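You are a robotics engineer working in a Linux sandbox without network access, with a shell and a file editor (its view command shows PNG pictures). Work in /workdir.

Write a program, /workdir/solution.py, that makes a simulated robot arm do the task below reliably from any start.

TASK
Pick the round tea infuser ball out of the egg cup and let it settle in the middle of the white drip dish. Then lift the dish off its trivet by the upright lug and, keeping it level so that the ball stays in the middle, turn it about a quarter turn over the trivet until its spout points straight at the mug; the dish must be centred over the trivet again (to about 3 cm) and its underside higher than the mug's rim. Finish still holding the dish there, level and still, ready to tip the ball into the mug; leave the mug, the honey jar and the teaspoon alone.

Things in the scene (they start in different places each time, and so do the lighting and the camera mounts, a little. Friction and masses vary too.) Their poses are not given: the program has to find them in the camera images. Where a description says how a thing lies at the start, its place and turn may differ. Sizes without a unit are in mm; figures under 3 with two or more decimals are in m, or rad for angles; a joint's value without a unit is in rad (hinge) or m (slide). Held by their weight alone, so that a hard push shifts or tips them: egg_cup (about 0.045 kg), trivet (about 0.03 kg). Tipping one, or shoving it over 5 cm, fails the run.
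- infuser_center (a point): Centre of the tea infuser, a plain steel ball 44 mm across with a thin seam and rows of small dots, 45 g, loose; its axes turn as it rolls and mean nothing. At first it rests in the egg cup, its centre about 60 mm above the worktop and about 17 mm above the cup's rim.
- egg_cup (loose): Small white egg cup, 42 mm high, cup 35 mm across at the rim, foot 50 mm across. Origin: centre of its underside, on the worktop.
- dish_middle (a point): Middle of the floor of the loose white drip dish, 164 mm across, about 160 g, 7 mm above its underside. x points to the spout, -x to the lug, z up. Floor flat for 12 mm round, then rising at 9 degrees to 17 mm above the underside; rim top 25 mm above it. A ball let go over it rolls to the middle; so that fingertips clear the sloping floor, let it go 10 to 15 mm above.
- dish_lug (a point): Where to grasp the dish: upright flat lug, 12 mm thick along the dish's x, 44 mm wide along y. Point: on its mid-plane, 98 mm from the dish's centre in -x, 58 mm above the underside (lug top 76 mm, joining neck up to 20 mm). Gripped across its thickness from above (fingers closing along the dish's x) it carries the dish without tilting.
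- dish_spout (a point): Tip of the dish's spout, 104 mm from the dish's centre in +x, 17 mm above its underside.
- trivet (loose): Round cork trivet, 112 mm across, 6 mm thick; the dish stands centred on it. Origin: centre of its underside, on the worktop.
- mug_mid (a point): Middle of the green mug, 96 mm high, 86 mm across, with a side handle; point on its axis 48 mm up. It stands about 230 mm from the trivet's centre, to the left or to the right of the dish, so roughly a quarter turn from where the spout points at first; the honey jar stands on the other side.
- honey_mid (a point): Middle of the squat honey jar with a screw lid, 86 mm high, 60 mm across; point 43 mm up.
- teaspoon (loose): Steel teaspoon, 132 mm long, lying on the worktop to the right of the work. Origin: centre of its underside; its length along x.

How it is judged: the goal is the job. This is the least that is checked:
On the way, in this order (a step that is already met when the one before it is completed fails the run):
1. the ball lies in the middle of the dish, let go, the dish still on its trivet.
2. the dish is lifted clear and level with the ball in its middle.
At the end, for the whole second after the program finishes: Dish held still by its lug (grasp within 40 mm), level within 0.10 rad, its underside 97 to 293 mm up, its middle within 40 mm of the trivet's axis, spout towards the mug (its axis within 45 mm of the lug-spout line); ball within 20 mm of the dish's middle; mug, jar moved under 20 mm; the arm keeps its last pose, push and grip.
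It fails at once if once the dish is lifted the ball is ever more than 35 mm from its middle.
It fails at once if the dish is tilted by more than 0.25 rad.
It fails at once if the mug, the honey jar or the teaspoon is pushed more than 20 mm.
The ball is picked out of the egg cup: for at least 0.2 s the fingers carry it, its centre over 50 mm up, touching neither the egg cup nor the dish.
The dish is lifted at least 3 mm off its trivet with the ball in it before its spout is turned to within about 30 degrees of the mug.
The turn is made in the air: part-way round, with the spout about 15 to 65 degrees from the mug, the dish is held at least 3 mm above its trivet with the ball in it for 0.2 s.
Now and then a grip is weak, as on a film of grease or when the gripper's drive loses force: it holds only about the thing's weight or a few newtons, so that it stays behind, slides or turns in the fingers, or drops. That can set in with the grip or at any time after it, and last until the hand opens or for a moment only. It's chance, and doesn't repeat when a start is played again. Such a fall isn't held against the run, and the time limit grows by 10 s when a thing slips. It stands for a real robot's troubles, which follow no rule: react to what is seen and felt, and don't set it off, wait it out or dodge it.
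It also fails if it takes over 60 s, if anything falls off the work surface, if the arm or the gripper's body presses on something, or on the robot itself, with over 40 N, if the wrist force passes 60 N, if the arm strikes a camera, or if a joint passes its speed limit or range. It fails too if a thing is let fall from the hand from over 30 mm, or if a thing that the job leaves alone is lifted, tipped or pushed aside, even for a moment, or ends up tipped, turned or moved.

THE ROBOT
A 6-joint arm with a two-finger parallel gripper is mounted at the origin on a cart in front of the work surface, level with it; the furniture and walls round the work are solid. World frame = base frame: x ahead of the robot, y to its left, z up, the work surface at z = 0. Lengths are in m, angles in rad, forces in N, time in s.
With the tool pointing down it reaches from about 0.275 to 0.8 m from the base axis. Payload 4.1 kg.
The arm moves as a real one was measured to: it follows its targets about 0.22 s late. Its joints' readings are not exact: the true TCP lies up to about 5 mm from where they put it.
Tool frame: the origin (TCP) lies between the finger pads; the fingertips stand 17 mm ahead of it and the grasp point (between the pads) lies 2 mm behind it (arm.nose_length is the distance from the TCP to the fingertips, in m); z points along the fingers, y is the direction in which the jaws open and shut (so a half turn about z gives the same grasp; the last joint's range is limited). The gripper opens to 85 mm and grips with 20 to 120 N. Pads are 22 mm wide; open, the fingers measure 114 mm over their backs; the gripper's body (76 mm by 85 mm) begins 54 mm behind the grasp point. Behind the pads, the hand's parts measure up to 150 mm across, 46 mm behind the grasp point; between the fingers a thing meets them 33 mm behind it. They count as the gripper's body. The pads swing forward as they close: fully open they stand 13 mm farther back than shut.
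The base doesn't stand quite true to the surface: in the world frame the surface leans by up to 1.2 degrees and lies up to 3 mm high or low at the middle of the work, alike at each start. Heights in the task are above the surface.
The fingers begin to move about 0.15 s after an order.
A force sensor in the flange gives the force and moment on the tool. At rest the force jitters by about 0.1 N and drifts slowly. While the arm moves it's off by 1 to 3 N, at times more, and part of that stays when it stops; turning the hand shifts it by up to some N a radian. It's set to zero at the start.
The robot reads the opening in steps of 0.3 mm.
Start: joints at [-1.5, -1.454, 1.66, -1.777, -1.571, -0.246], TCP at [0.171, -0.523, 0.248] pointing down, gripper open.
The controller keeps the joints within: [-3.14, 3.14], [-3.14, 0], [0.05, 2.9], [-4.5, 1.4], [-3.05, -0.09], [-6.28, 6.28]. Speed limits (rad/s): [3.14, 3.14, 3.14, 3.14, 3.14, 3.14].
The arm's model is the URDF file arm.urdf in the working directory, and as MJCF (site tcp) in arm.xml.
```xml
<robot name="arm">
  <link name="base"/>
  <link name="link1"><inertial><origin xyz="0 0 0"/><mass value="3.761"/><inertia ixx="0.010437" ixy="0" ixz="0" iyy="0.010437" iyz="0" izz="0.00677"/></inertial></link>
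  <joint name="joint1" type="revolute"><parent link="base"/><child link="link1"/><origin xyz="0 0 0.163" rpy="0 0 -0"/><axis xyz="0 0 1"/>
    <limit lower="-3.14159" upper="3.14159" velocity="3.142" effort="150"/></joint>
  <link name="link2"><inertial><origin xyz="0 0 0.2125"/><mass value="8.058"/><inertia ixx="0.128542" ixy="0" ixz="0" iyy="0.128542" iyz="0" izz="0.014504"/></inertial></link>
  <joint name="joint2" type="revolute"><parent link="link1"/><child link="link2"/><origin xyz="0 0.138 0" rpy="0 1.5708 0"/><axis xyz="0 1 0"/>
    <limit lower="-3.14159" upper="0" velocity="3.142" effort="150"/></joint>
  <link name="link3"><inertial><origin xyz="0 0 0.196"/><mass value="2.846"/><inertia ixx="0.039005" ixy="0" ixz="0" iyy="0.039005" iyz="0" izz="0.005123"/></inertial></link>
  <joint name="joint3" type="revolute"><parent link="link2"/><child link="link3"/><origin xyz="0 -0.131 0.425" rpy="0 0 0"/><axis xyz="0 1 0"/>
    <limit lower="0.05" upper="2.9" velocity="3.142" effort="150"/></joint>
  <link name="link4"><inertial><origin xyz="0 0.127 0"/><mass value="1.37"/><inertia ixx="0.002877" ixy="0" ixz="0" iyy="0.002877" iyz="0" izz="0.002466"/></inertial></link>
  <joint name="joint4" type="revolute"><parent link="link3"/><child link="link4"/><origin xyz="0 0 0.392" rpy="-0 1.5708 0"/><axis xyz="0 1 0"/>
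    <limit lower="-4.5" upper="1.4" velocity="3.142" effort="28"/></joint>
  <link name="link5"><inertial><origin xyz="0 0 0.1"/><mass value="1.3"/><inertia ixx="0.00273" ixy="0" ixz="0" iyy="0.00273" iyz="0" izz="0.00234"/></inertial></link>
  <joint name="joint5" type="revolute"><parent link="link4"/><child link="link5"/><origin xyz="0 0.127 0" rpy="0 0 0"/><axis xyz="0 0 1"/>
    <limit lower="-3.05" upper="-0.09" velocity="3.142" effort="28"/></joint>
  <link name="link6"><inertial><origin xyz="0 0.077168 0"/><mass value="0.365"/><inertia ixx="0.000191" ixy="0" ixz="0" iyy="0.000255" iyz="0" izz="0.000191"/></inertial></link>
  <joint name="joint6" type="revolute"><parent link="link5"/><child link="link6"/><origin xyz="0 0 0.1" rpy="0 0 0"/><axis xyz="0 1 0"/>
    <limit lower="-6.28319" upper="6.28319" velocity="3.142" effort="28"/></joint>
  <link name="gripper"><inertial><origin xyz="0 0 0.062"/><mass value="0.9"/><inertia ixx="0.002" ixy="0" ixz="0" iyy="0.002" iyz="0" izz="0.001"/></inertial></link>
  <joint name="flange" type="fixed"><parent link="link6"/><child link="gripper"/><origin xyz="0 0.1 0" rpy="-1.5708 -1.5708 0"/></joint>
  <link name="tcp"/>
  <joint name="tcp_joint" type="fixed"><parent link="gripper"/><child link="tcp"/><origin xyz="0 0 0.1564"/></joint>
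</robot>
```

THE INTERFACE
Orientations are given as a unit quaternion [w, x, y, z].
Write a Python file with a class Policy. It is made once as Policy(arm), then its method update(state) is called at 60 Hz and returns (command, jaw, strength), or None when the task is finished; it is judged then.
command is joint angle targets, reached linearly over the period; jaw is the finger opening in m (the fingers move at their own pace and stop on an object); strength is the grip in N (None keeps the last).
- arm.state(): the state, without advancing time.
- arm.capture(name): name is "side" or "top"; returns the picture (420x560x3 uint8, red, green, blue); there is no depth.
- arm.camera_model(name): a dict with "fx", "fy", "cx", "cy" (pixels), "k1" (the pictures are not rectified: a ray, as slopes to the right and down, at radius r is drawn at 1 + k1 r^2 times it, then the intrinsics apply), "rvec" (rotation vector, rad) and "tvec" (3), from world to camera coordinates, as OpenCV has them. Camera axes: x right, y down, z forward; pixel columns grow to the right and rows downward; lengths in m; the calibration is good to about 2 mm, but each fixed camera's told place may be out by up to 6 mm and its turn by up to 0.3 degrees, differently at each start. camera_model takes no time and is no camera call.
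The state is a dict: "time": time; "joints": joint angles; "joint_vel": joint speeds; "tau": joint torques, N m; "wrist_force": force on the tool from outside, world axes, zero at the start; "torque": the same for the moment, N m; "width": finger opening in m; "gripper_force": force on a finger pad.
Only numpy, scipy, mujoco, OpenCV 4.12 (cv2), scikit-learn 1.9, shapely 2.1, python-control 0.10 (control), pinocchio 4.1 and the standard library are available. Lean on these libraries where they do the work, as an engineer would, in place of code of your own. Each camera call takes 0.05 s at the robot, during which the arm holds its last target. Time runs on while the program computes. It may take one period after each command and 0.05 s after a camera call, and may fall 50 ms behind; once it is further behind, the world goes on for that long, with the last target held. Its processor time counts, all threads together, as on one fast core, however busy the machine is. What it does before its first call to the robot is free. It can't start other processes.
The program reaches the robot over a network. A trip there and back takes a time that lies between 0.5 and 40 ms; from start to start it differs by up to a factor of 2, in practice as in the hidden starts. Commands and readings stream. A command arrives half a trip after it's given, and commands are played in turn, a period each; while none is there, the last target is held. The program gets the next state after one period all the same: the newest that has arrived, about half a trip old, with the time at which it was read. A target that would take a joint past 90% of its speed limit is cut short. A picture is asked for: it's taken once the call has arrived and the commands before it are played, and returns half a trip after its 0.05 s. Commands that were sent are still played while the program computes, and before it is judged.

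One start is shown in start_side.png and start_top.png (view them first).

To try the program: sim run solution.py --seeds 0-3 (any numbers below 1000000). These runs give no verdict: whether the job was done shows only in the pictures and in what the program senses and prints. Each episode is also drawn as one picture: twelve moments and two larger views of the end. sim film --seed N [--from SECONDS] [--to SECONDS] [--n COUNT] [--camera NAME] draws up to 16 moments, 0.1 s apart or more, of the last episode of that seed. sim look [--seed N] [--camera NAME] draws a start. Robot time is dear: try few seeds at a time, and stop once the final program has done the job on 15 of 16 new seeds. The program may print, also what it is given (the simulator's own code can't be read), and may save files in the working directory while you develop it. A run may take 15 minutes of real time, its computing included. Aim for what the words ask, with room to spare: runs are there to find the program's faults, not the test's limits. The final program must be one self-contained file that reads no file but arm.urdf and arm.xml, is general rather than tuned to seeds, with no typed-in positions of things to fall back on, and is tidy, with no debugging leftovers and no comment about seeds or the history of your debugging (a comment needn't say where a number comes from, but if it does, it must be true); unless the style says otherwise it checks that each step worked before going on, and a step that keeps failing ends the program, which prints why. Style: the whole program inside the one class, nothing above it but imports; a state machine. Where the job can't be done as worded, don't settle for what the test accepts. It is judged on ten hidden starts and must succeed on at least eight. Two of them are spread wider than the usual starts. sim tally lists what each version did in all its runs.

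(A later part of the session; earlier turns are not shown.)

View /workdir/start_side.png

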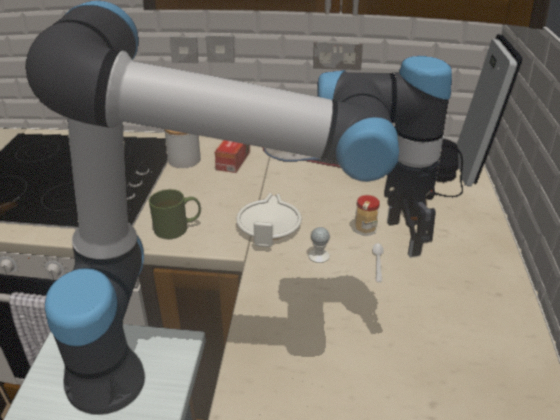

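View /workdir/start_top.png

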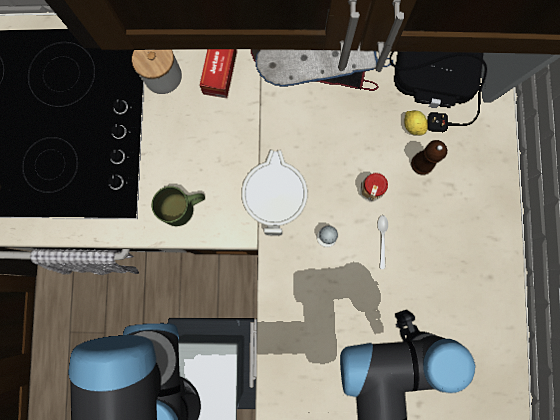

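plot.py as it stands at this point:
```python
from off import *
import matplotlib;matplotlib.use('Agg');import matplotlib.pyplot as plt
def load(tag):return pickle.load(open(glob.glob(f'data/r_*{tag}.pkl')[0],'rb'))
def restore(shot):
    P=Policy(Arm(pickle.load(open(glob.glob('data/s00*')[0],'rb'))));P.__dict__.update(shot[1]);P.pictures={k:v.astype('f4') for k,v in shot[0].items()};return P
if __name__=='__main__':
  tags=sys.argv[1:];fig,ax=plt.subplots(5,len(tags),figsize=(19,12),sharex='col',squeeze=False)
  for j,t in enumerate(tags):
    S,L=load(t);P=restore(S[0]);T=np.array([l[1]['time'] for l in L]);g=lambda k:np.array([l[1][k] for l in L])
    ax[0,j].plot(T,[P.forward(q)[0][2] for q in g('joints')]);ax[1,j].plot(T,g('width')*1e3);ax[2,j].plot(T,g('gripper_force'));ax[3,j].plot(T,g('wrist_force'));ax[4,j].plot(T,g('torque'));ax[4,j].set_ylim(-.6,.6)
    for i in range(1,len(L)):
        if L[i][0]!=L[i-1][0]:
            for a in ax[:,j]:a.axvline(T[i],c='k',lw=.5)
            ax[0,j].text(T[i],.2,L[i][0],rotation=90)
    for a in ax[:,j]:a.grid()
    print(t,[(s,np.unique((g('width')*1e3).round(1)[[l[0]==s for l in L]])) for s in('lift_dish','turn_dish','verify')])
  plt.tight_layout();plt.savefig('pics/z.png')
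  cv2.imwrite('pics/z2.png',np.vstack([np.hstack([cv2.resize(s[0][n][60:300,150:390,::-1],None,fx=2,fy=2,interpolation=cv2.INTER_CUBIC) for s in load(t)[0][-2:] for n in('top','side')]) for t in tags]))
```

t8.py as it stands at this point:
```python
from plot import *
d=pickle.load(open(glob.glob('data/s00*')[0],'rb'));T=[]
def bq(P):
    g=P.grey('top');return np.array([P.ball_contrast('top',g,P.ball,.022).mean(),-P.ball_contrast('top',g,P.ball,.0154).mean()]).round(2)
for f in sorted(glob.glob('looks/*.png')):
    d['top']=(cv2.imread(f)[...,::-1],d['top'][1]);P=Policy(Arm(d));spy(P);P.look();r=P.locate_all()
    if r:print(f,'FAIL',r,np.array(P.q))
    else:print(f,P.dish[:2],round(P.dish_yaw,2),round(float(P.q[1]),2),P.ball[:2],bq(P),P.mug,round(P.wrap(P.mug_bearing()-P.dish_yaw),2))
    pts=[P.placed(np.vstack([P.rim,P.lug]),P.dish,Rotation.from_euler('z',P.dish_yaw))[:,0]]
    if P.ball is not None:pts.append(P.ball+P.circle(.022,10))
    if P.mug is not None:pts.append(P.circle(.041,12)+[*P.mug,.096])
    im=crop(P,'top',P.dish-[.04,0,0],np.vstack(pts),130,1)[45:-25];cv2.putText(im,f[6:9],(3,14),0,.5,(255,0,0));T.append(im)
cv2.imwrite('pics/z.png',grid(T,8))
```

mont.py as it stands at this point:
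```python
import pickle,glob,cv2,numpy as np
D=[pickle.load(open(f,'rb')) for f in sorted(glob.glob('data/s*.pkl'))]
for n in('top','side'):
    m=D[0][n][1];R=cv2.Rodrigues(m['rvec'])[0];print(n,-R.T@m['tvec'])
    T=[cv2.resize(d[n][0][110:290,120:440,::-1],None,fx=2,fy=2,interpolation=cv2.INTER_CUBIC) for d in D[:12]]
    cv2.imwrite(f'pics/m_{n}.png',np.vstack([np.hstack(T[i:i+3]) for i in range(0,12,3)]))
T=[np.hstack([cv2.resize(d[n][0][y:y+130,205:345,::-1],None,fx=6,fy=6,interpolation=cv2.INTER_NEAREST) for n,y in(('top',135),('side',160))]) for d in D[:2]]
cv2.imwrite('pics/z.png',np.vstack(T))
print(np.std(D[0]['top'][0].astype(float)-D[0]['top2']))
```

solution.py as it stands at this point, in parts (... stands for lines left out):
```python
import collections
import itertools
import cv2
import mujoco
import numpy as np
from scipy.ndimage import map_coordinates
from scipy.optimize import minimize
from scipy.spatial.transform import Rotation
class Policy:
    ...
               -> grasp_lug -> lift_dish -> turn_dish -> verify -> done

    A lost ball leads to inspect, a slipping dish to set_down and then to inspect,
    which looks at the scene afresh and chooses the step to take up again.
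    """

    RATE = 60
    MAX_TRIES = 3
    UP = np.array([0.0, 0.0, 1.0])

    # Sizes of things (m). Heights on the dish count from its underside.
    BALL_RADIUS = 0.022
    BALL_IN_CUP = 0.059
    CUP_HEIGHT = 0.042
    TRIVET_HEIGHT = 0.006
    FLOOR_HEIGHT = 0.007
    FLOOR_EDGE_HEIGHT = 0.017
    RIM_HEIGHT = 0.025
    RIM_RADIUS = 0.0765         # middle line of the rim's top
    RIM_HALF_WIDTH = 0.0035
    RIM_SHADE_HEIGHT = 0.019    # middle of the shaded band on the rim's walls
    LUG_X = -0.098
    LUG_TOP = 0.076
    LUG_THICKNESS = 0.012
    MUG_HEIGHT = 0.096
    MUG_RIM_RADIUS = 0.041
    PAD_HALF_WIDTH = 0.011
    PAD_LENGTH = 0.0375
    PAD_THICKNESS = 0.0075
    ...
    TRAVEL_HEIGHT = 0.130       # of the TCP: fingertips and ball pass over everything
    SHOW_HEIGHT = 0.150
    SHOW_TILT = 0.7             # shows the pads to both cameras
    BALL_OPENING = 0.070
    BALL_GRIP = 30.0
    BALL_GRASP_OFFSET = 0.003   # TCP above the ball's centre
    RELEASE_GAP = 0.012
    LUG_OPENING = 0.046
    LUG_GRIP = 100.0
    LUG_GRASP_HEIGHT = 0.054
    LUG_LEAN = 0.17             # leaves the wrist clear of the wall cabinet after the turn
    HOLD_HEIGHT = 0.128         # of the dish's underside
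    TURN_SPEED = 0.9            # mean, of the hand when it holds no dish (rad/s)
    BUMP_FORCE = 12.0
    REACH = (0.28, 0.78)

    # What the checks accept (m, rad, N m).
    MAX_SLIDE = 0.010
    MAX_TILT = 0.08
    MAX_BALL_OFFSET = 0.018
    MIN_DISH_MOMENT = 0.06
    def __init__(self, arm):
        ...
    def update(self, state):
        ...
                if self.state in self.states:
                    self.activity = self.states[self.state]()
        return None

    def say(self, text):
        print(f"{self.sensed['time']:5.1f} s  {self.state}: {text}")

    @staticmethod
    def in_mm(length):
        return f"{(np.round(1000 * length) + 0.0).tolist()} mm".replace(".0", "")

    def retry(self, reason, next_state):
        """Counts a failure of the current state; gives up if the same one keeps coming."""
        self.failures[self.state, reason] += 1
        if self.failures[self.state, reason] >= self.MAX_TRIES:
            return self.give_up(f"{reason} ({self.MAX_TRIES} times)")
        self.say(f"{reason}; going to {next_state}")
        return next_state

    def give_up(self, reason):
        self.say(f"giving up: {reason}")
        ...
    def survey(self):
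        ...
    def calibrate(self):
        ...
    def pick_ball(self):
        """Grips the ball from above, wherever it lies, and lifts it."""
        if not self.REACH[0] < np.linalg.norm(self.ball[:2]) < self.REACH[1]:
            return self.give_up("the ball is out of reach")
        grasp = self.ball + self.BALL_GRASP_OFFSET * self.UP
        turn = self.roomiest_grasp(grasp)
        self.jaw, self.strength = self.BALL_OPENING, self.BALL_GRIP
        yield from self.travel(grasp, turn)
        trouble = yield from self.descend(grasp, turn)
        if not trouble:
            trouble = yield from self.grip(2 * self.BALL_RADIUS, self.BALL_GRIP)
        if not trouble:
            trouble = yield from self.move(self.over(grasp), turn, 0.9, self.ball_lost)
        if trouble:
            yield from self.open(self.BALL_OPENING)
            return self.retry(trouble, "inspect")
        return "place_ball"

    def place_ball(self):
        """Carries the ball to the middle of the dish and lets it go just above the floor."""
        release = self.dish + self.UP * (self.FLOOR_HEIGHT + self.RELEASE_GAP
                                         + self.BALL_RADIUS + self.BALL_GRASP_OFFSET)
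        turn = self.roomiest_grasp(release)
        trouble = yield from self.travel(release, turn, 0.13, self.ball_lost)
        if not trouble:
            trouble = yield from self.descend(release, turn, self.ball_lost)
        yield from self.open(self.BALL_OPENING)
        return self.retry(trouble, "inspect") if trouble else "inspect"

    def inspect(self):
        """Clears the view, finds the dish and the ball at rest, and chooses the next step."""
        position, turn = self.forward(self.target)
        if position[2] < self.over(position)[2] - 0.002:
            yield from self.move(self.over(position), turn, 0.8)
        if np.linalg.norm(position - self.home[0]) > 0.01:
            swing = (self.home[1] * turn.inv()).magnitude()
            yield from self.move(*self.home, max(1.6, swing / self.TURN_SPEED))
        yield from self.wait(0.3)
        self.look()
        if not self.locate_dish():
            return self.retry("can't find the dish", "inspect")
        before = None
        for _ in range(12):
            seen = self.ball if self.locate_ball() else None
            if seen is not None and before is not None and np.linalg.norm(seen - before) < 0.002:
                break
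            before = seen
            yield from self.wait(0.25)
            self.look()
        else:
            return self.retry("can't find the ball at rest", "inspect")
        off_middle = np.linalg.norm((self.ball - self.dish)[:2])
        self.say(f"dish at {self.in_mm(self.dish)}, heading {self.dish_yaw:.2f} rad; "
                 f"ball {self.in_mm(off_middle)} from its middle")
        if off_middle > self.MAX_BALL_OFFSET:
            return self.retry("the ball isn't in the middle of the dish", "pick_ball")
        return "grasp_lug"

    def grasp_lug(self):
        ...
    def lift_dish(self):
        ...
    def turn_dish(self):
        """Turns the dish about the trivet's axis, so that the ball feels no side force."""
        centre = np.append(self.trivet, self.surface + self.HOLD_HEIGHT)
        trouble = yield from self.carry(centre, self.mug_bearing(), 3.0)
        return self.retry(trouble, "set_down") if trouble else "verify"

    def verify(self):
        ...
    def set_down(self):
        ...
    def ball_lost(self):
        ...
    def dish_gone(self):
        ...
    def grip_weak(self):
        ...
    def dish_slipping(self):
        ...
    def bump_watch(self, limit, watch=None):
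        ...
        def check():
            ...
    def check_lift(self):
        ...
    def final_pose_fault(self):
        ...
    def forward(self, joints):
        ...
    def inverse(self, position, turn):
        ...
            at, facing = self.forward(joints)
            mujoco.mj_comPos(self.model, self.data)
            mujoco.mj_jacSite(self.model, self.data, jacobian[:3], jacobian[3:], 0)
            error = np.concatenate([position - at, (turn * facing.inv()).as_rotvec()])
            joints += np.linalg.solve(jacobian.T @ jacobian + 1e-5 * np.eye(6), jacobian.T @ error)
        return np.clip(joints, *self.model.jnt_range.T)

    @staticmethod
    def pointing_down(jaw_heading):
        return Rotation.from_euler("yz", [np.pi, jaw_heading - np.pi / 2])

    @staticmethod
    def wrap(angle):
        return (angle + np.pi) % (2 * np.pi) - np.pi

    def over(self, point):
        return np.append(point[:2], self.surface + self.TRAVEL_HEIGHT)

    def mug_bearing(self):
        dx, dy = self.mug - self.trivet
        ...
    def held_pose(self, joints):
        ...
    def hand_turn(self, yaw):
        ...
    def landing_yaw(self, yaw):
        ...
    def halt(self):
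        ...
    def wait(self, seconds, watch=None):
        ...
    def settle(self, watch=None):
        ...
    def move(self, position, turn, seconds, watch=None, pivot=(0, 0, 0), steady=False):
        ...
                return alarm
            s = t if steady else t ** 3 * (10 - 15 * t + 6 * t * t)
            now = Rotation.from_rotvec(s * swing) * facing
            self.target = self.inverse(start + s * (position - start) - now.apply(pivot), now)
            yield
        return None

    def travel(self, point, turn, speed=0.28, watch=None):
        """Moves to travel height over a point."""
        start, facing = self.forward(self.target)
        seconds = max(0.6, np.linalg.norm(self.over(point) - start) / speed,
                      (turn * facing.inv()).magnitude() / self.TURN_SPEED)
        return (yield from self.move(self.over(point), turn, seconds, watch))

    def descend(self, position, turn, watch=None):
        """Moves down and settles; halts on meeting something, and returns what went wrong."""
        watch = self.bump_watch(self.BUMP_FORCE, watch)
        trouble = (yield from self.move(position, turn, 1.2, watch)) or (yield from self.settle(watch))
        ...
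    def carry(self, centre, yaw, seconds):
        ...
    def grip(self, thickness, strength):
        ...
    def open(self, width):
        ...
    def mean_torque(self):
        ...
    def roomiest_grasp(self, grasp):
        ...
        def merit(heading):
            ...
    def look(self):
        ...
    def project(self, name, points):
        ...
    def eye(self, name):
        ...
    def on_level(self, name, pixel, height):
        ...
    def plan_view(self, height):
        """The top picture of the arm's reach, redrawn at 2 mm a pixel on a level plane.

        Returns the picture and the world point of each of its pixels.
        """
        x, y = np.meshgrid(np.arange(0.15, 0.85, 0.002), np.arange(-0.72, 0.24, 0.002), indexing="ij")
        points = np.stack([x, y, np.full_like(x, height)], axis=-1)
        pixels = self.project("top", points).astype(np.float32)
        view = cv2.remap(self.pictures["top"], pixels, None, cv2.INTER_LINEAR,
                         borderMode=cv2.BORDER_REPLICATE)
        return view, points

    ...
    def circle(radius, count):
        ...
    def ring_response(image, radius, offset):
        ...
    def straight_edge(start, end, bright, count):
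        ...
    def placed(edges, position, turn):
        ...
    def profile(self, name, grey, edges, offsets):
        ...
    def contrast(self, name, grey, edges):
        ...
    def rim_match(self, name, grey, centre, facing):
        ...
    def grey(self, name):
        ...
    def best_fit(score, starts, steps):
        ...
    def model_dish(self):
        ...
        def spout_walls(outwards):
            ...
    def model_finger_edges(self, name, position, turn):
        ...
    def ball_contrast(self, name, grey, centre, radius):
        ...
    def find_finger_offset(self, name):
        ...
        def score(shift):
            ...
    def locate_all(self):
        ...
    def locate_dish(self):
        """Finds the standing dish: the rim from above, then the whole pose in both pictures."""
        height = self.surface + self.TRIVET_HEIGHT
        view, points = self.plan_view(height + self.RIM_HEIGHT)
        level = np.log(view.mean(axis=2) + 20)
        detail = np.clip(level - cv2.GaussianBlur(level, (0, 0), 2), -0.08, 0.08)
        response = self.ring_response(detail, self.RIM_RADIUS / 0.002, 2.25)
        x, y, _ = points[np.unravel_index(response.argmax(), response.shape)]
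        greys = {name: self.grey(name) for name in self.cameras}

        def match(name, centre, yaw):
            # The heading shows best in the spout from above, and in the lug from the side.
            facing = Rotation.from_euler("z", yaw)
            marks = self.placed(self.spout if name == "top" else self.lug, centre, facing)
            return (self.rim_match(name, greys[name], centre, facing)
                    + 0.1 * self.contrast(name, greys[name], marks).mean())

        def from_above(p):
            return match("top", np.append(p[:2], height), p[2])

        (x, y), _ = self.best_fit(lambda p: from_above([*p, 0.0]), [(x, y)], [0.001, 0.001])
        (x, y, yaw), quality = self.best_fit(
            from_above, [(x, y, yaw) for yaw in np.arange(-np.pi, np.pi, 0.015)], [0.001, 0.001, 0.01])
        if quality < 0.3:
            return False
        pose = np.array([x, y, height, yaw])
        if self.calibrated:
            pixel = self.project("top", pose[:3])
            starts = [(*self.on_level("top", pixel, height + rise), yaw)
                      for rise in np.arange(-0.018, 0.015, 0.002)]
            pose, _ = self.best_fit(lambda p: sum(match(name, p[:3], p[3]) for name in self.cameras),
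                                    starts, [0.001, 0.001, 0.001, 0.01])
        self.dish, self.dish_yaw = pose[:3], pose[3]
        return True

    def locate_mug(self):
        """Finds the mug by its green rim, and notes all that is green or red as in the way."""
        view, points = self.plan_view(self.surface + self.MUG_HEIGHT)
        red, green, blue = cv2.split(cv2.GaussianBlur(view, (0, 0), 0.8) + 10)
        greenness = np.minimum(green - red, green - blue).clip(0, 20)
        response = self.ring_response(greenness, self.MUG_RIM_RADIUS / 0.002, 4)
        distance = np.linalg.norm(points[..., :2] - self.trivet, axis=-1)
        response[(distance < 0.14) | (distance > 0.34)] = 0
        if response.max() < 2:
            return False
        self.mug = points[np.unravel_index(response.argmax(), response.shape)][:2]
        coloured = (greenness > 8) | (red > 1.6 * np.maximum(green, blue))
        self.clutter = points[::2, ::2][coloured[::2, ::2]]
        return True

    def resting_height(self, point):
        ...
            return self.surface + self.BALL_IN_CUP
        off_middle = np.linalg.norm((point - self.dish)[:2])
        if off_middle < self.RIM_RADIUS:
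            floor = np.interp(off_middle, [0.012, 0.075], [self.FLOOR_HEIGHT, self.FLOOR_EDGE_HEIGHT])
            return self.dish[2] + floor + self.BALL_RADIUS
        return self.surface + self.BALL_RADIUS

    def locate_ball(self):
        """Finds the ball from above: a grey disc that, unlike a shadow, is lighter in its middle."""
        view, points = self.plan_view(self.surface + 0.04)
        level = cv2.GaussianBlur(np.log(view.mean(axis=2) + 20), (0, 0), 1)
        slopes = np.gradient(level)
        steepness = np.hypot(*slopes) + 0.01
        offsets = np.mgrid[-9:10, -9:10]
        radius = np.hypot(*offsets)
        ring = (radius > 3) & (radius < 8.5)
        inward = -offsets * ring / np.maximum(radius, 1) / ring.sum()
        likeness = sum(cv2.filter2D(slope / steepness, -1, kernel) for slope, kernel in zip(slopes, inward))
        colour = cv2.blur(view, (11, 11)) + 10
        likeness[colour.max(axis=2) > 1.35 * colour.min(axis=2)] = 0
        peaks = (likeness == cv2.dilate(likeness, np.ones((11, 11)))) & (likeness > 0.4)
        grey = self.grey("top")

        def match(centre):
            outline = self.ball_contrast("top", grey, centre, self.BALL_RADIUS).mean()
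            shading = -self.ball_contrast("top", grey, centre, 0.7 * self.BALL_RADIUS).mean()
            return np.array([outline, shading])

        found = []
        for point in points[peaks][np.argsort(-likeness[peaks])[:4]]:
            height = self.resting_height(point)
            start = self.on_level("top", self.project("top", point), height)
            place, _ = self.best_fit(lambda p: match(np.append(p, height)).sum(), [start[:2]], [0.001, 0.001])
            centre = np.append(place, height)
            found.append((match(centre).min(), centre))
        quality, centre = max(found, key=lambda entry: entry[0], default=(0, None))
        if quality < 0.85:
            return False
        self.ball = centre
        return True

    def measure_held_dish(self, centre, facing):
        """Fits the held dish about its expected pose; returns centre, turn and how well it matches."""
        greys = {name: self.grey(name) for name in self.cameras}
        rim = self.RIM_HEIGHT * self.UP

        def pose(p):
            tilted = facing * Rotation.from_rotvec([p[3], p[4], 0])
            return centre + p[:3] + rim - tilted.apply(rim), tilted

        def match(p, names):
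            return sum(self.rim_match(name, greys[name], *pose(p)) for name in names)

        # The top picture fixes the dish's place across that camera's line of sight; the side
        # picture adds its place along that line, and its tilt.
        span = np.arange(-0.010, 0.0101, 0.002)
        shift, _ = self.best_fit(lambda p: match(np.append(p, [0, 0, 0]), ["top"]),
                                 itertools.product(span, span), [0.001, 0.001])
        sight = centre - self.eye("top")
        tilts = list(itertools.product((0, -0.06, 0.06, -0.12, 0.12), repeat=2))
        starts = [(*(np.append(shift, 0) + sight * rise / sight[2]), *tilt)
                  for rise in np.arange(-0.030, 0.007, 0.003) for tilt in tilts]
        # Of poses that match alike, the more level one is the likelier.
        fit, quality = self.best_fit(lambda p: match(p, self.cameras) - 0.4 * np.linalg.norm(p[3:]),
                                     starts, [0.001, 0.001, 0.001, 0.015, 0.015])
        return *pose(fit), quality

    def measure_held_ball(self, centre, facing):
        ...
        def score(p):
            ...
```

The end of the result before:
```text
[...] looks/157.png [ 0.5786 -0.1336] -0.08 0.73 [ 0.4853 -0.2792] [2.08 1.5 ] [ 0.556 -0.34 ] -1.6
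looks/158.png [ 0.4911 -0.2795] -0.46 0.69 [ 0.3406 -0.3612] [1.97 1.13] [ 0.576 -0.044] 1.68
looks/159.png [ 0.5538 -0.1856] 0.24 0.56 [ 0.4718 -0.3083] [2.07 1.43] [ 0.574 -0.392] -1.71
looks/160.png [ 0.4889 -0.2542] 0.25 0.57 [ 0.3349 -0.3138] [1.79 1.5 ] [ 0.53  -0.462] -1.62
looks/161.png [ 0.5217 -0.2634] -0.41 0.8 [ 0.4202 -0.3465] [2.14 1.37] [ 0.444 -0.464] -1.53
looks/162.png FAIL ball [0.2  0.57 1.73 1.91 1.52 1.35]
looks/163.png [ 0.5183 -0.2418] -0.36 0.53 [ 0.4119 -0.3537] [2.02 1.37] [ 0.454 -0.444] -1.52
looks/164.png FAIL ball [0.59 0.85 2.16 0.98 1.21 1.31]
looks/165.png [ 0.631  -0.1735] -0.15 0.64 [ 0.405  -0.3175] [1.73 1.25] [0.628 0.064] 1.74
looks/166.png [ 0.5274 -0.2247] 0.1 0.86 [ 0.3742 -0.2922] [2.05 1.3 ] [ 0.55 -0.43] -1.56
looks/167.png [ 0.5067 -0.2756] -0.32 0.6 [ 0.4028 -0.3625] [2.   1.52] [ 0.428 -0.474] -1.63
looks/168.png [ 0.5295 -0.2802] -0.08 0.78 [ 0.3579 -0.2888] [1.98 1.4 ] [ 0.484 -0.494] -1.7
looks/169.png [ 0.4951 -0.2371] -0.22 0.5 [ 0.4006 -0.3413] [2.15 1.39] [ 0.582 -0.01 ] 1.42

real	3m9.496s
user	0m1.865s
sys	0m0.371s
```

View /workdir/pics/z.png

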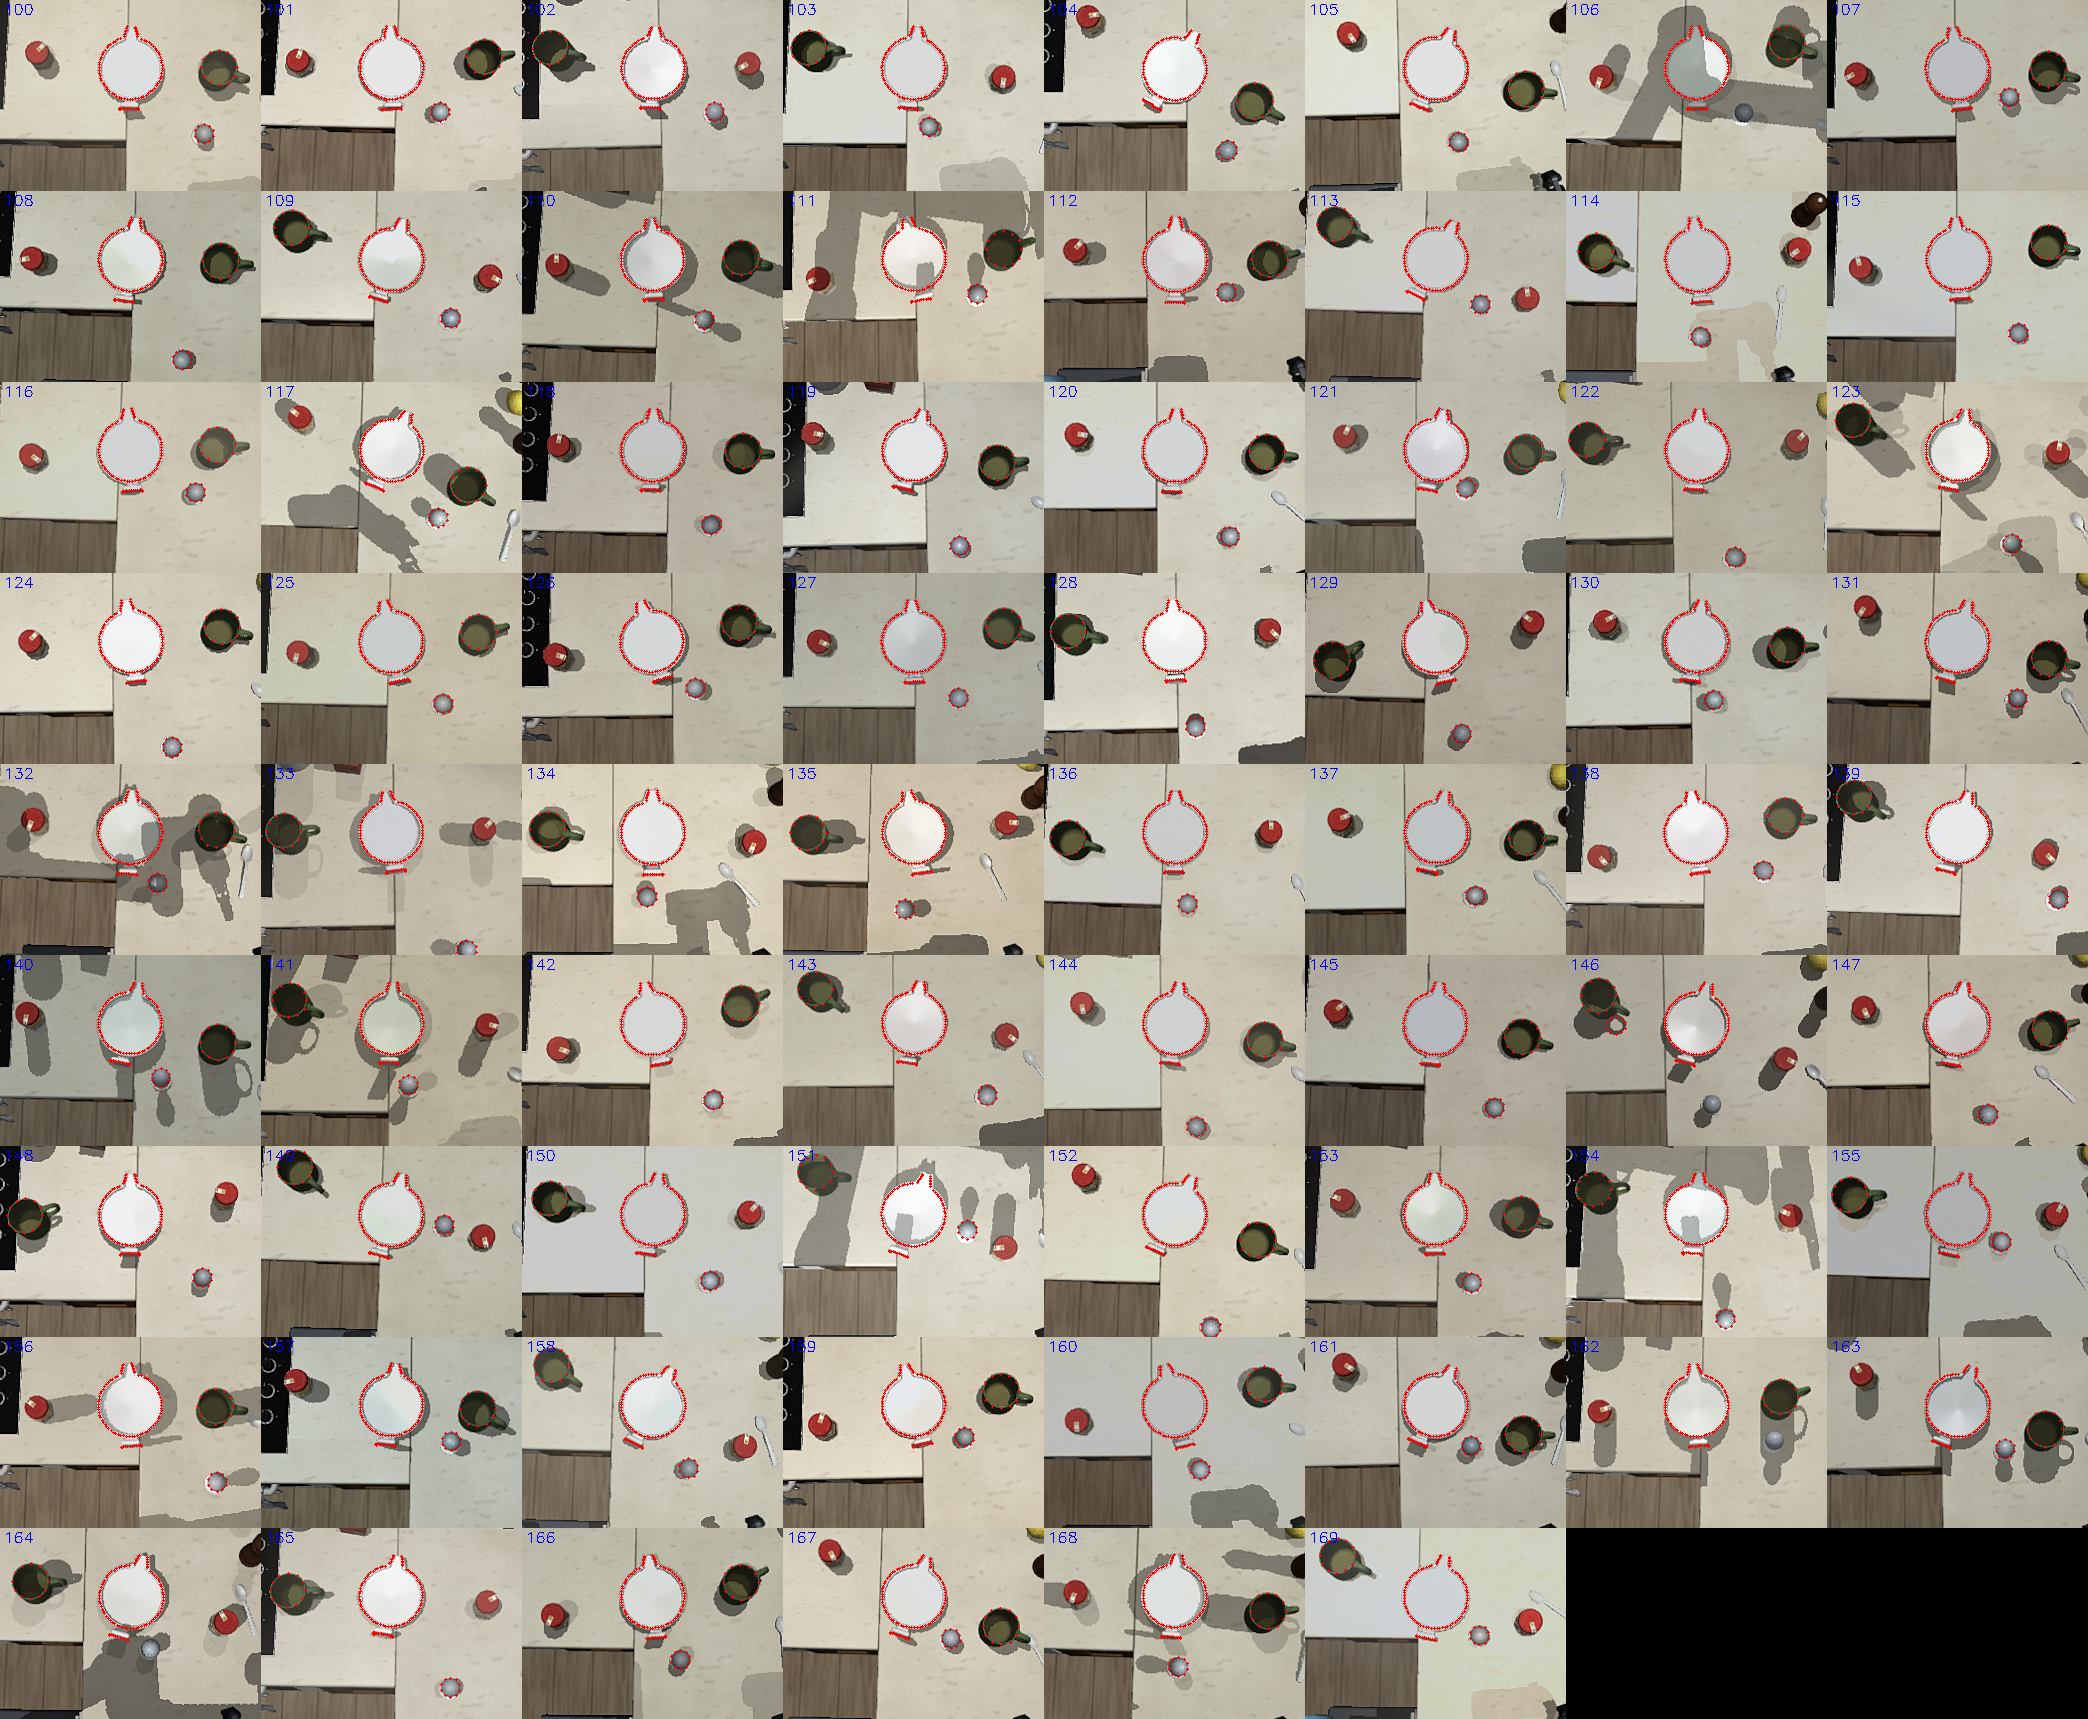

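```bash
cd /workdir; cat > t9.py <<'E'
from plot import *
d=pickle.load(open(glob.glob('data/s00*')[0],'rb'));A=[];B=[]
for s,o in [(106,(47,27)),(146,(-15,64)),(162,(78,18)),(164,(19,35)),(132,(27,34)),(123,(54,76)),(160,(25,47)),(155,(44,10))]:
    d['top']=(cv2.imread(f'looks/{s}.png')[...,::-1],d['top'][1]);P=Policy(Arm(d));P.look();P.locate_dish()
    u=(P.project('top',P.dish-[.04,0,0])+(o if s!=146 else (15,64))).astype(int);im=P.pictures['top'][u[1]-20:u[1]+20,u[0]-20:u[0]+20]
    A.append(cv2.resize(im[...,::-1],None,fx=6,fy=6,interpolation=0));l=np.log(im+15);c=l[...,2]-(l[...,0]+l[...,1])/2;print(s,np.percentile(c,[5,50,95]))
    B.append(cv2.resize(np.dstack([128+c*600]*3),None,fx=6,fy=6,interpolation=0))
cv2.imwrite('pics/z.png',grid(A+B,8))
E
python t9.py
```

View /workdir/pics/z.png

```text
106 [-0.1045 -0.0861  0.0751]
146 [-0.1041 -0.0931  0.0515]
162 [-0.1177 -0.1002  0.0751]
164 [-0.1114 -0.0919  0.0595]
132 [-0.1363 -0.1221  0.0532]
123 [-0.1264 -0.1085  0.0225]
160 [-0.0711 -0.0449  0.0602]
155 [-0.1039 -0.0322  0.0732]
[ WARN:0@1.524] global loadsave.cpp:1063 imwrite_ Unsupported depth image for selected encoder is fallbacked to CV_8U.
```

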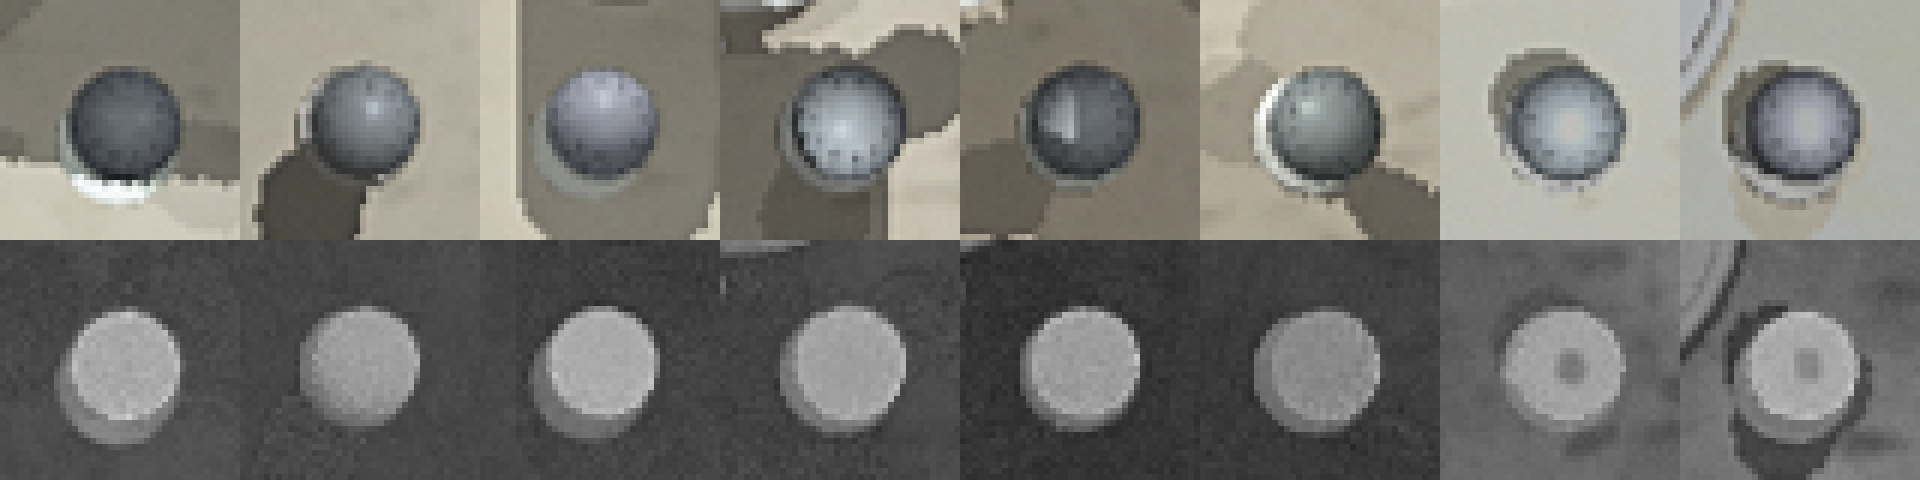

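```bash
cd /workdir; python - <<'E'
s=open('solution.py').read()
def between(a,b,new):
    global s
    i=s.index(a);j=s.index(b,i) if b else len(s);s=s[:i]+new+s[j:]
def rep(a,b):
    global s
    assert s.count(a)==1,(a,s.count(a));s=s.replace(a,b)
between("    def locate_ball","    def measure_held_dish",'''    def ball_candidates(self):
        """The few places where the top picture grows lighter inwards and is bluer than round about."""
        view, points = self.plan_view(self.surface + 0.04)
        level, blueness = self.level_and_blueness(view, 1.0)
        offsets = np.mgrid[-14:15, -14:15]
        radius = np.hypot(*offsets) * self.PLAN_PIXEL / self.BALL_RADIUS

        def inward_rise(image, inner, outer):
            slopes = np.gradient(image)
            steepness = np.hypot(*slopes) + 0.01
            ring = (radius > inner) & (radius < outer)
            inward = -offsets * ring / np.maximum(np.hypot(*offsets), 1) / ring.sum()
            return sum(cv2.filter2D(slope / steepness, -1, kernel) for slope, kernel in zip(slopes, inward))

        likeness = inward_rise(level, 0.3, 0.8) + inward_rise(blueness, 0.85, 1.15)
        colour = cv2.blur(view, (11, 11)) + 10
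        likeness[colour.max(axis=2) > 1.4 * colour.min(axis=2)] = 0
        peaks = (likeness == cv2.dilate(likeness, np.ones((11, 11)))) & (likeness > 0.4)
        return points[peaks][np.argsort(-likeness[peaks])[:4]]

    def locate_ball(self):
        """Finds the ball from above by its dark outline, its shading and its bluish steel."""
        level, blueness = self.level_and_blueness(self.pictures["top"], 0.6)

        def cues(centre):
            return (self.ball_contrast("top", level, centre, self.BALL_RADIUS),
                    -self.ball_contrast("top", level, centre, 0.7 * self.BALL_RADIUS),
                    -self.ball_contrast("top", 3 * blueness, centre, self.BALL_RADIUS))

        found = []
        for point in self.ball_candidates():
            height = self.resting_height(point)
            start = self.on_level("top", self.project("top", point), height)
            place, _ = self.best_fit(lambda p: np.mean(cues(np.append(p, height))), [start[:2]], [0.001, 0.001])
            centre = np.append(place, height)
            found.append((np.percentile(cues(centre), 30, axis=1), centre))
        self.found=found
        quality, centre = max(((q.sum(),c) for q,c in found), key=lambda entry: entry[0], default=(0, None))
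        if quality < 0.85:
            return False
        self.ball = centre
        return True

''')
rep('''    @staticmethod
    def best_fit''','''    @staticmethod
    def level_and_blueness(picture, blur):
        """Logarithms of brightness and of blue against the other colours; shadows leave the latter alone."""
        red, green, blue = cv2.split(np.log(cv2.GaussianBlur(picture, (0, 0), blur) + 15))
        return (red + green + blue) / 3, blue - (red + green) / 2

    @staticmethod
    def best_fit''')
rep("np.meshgrid(np.arange(0.15, 0.85, 0.002), np.arange(-0.72, 0.24, 0.002), indexing=\"ij\")","np.mgrid[0.15:0.85:self.PLAN_PIXEL, -0.75:0.24:self.PLAN_PIXEL]")
rep("redrawn at 2 mm a pixel on a level plane","redrawn to scale on a level plane")
rep("self.RIM_RADIUS / 0.002","self.RIM_RADIUS / self.PLAN_PIXEL")
rep("self.MUG_RIM_RADIUS / 0.002","self.MUG_RIM_RADIUS / self.PLAN_PIXEL")
rep("    MAX_TRIES = 3\n","    MAX_TRIES = 3\n    PLAN_PIXEL = 0.002\n")
open('solution.py','w').write(s)
E
cat > t10.py <<'E'
from plot import *
d=pickle.load(open(glob.glob('data/s00*')[0],'rb'));T=[];G=[];F=[]
def add(P,name,none=False):
    P.locate_ball();f=sorted(P.found,key=lambda e:-e[0].sum())
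    if not none:
        G.append(np.r_[f[0][0],f[0][0].sum()]);c=f[0][1];im=crop(P,'top',c,c+P.circle(.022,12),14,4);cv2.putText(im,name,(2,10),0,.4,(255,0,0));T.append(im);f=f[1:]
    F.extend(np.r_[q,q.sum(),c[:2]] for q,c in f)
for f in sorted(glob.glob('looks/*.png')):
    d['top']=(cv2.imread(f)[...,::-1],d['top'][1]);P=Policy(Arm(d));P.look();add(P,f[6:9])
for f in sorted(glob.glob('data/s*.pkl')):
    P=Policy(Arm(pickle.load(open(f,'rb'))));P.look();add(P,f[5:8])
for f in sorted(glob.glob('data/r_*')):
    S=pickle.load(open(f,'rb'))[0];I=[s for s in S if s[1]['state']=='inspect']
    for s in I[:1]+I[2:7:2]:add(restore(s),f[9:13],'1911' in f)
    add(restore(S[0]),f[9:13]+'s')
    if '1911' not in f:
        P=restore(S[-1]);P.resting_height=lambda p:P.surface+.155;add(P,f[9:13]+'f')
G=np.array(G);F=np.array(F);print(len(G),G.min(0));print(G[np.argsort(G[:,3])[:8]]);print(G[np.argsort(G[:,2])[:5]]);print(F[np.argsort(-F[:,3])[:10]]);print(F[np.argsort(-F[:,1:3].min(1))[:5]])
cv2.imwrite('pics/z.png',grid(T,16))
E
python t10.py
```

View /workdir/pics/z.png

```text
127 [-0.3846  0.9576  0.6404  2.7819]
[[-0.3846  1.216   1.9505  2.7819]
 [ 1.0326  1.3979  1.5437  3.9742]
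 [ 2.0317  1.3326  0.6404  4.0047]
 [ 1.7329  1.045   1.3231  4.101 ]
 [ 0.5946  1.7529  1.7944  4.1419]
 [ 1.3244  1.1963  1.7881  4.3088]
 [ 2.1079  1.3699  0.855   4.3329]
 [ 2.2067  1.4602  0.6752  4.3422]]
[[2.0317 1.3326 0.6404 4.0047]
 [2.2067 1.4602 0.6752 4.3422]
 [2.3055 1.5597 0.8092 4.6744]
 [2.3282 1.6496 0.8527 4.8305]
 [2.1079 1.3699 0.855  4.3329]]
[[ 2.2732  0.8245  2.0346  5.1323  0.6903 -0.6442]
 [ 2.2732  0.8245  2.0346  5.1323  0.6903 -0.6442]
 [ 2.291   1.3089  1.1629  4.7628  0.6633 -0.6201]
 [ 2.1648  0.8762  1.6717  4.7127  0.6644 -0.622 ]
 [ 1.8584  1.0501  1.5978  4.5063  0.6621 -0.6242]
 [ 1.9771  0.7741  1.7169  4.468   0.684  -0.6237]
 [ 1.6067  0.903   1.9534  4.4631  0.7023 -0.6538]
 [ 1.678   1.0645  1.6716  4.4141  0.6954 -0.6242]
 [ 2.0509  0.8712  1.4772  4.3994  0.6647 -0.6237]
 [ 1.7459  0.9993  1.6442  4.3893  0.665  -0.6245]]
[[ 2.291   1.3089  1.1629  4.7628  0.6633 -0.6201]
 [ 1.678   1.0645  1.6716  4.4141  0.6954 -0.6242]
 [ 1.8584  1.0501  1.5978  4.5063  0.6621 -0.6242]
 [ 1.7459  0.9993  1.6442  4.3893  0.665  -0.6245]
 [ 1.7388  0.9262  1.6371  4.3022  0.6649 -0.6242]]
```

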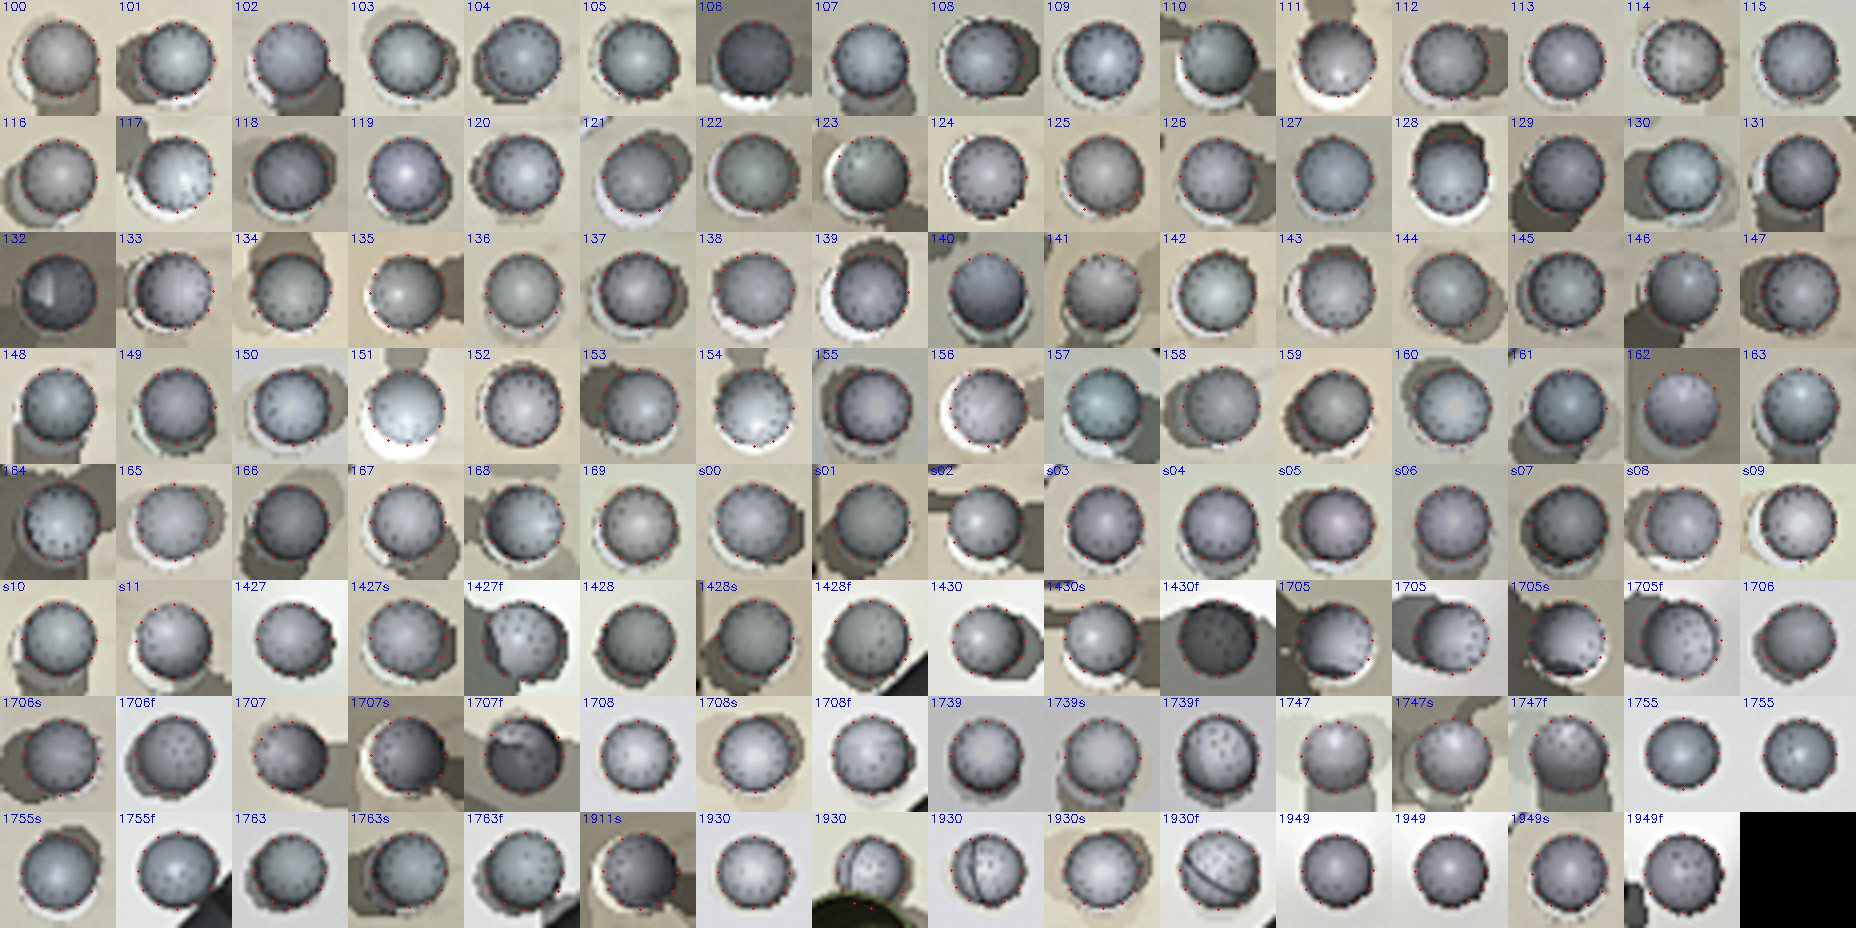

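```bash
cd /workdir; python - <<'E'
s=open('solution.py').read()
def rep(a,b):
    global s
    assert s.count(a)==1,(a,s.count(a));s=s.replace(a,b)
rep('''        peaks = (likeness ==''','''        reach = np.linalg.norm(points[..., :2], axis=-1)
        likeness[(reach < self.REACH[0]) | (reach > self.REACH[1])] = 0
        peaks = (likeness ==''')
rep('''        if not self.REACH[0] < np.linalg.norm(self.ball[:2]) < self.REACH[1]:
            return self.give_up("the ball is out of reach")
''','')
rep("REACH = (0.28, 0.78)","REACH = (0.27, 0.80)")
rep("can't find the ball at rest","can't find the ball at rest within reach")
rep('''            swing = (self.home[1] * turn.inv()).magnitude()
            yield from self.move(*self.home, max(1.6, swing / self.TURN_SPEED))''','''            yield from self.move(*self.home, self.duration(*self.home))''')
rep('''    def travel(self, point, turn, speed=0.28, watch=None):
        """Moves to travel height over a point."""
        start, facing = self.forward(self.target)
        seconds = max(0.6, np.linalg.norm(self.over(point) - start) / speed,
                      (turn * facing.inv()).magnitude() / self.TURN_SPEED)
''','''    def duration(self, position, turn, speed=TRAVEL_SPEED):
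        """Time for a move; the wrist has to make the hand's turn and undo that of the base."""
        start, facing = self.forward(self.target)
        base = np.arctan2(position[1], position[0]) - np.arctan2(start[1], start[0])
        wrist = np.linalg.norm((turn * facing.inv()).as_rotvec() - base * self.UP)
        return max(0.6, np.linalg.norm(position - start) / speed, wrist / self.WRIST_SPEED)

    def travel(self, point, turn, speed=TRAVEL_SPEED, watch=None):
        """Moves to travel height over a point."""
        seconds = self.duration(self.over(point), turn, speed)
''')
rep("    TURN_SPEED = 0.9            # mean, of the hand when it holds no dish (rad/s)\n","""    TRAVEL_SPEED = 0.28         # mean speeds (m/s, rad/s)
    BALL_SPEED = 0.13
    WRIST_SPEED = 0.95
    DISH_TURN_SPEED = 0.7
""")
rep("release, turn, 0.13,","release, turn, self.BALL_SPEED,")
rep("        trouble = yield from self.carry(centre, self.mug_bearing(), 3.0)\n","""        swing = abs(self.wrap(self.mug_bearing() - self.dish_yaw))
        trouble = yield from self.carry(centre, self.mug_bearing(), 0.8 + swing / self.DISH_TURN_SPEED)
""")
open('solution.py','w').write(s)
E
python t10.py
```

```text
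127 [-0.3846  0.9576  0.6404  2.7819]
[[-0.3846  1.216   1.9505  2.7819]
 [ 1.0326  1.3979  1.5437  3.9742]
 [ 2.0317  1.3326  0.6404  4.0047]
 [ 1.7329  1.045   1.3231  4.101 ]
 [ 0.5946  1.7529  1.7944  4.1419]
 [ 1.3244  1.1963  1.7881  4.3088]
 [ 2.1079  1.3699  0.855   4.3329]
 [ 2.2067  1.4602  0.6752  4.3422]]
[[2.0317 1.3326 0.6404 4.0047]
 [2.2067 1.4602 0.6752 4.3422]
 [2.3055 1.5597 0.8092 4.6744]
 [2.3282 1.6496 0.8527 4.8305]
 [2.1079 1.3699 0.855  4.3329]]
[[ 0.2542  2.4297  0.1091  2.793   0.5428 -0.0798]
 [ 0.5183  1.8075  0.3838  2.7097  0.2094 -0.5243]
 [ 1.3149  1.0415  0.3295  2.6859  0.205  -0.5167]
 [ 0.8836  1.1209  0.4214  2.4259  0.1993 -0.5495]
 [ 1.3728  1.1825 -0.1338  2.4215  0.1961 -0.5668]
 [ 1.2637  0.2431  0.9144  2.4213  0.2008 -0.5484]
 [ 0.6859  1.1933  0.5212  2.4003  0.2455 -0.5287]
 [ 0.9282  0.5932  0.735   2.2563  0.2059 -0.5601]
 [ 1.2057  0.1221  0.9114  2.2392  0.2008 -0.5484]
 [ 0.6267  1.3127  0.2222  2.1615  0.2372 -0.5337]]
[[-0.5531  0.7255  0.6543  0.8267  0.2365 -0.5527]
 [-1.2244  1.3665  0.6537  0.7958  0.1865 -0.5164]
 [ 0.1546  0.6379  0.756   1.5484  0.2082 -0.5561]
 [ 0.9282  0.5932  0.735   2.2563  0.2059 -0.5601]
 [-0.2633  1.0338  0.5857  1.3563  0.219  -0.5292]]
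```

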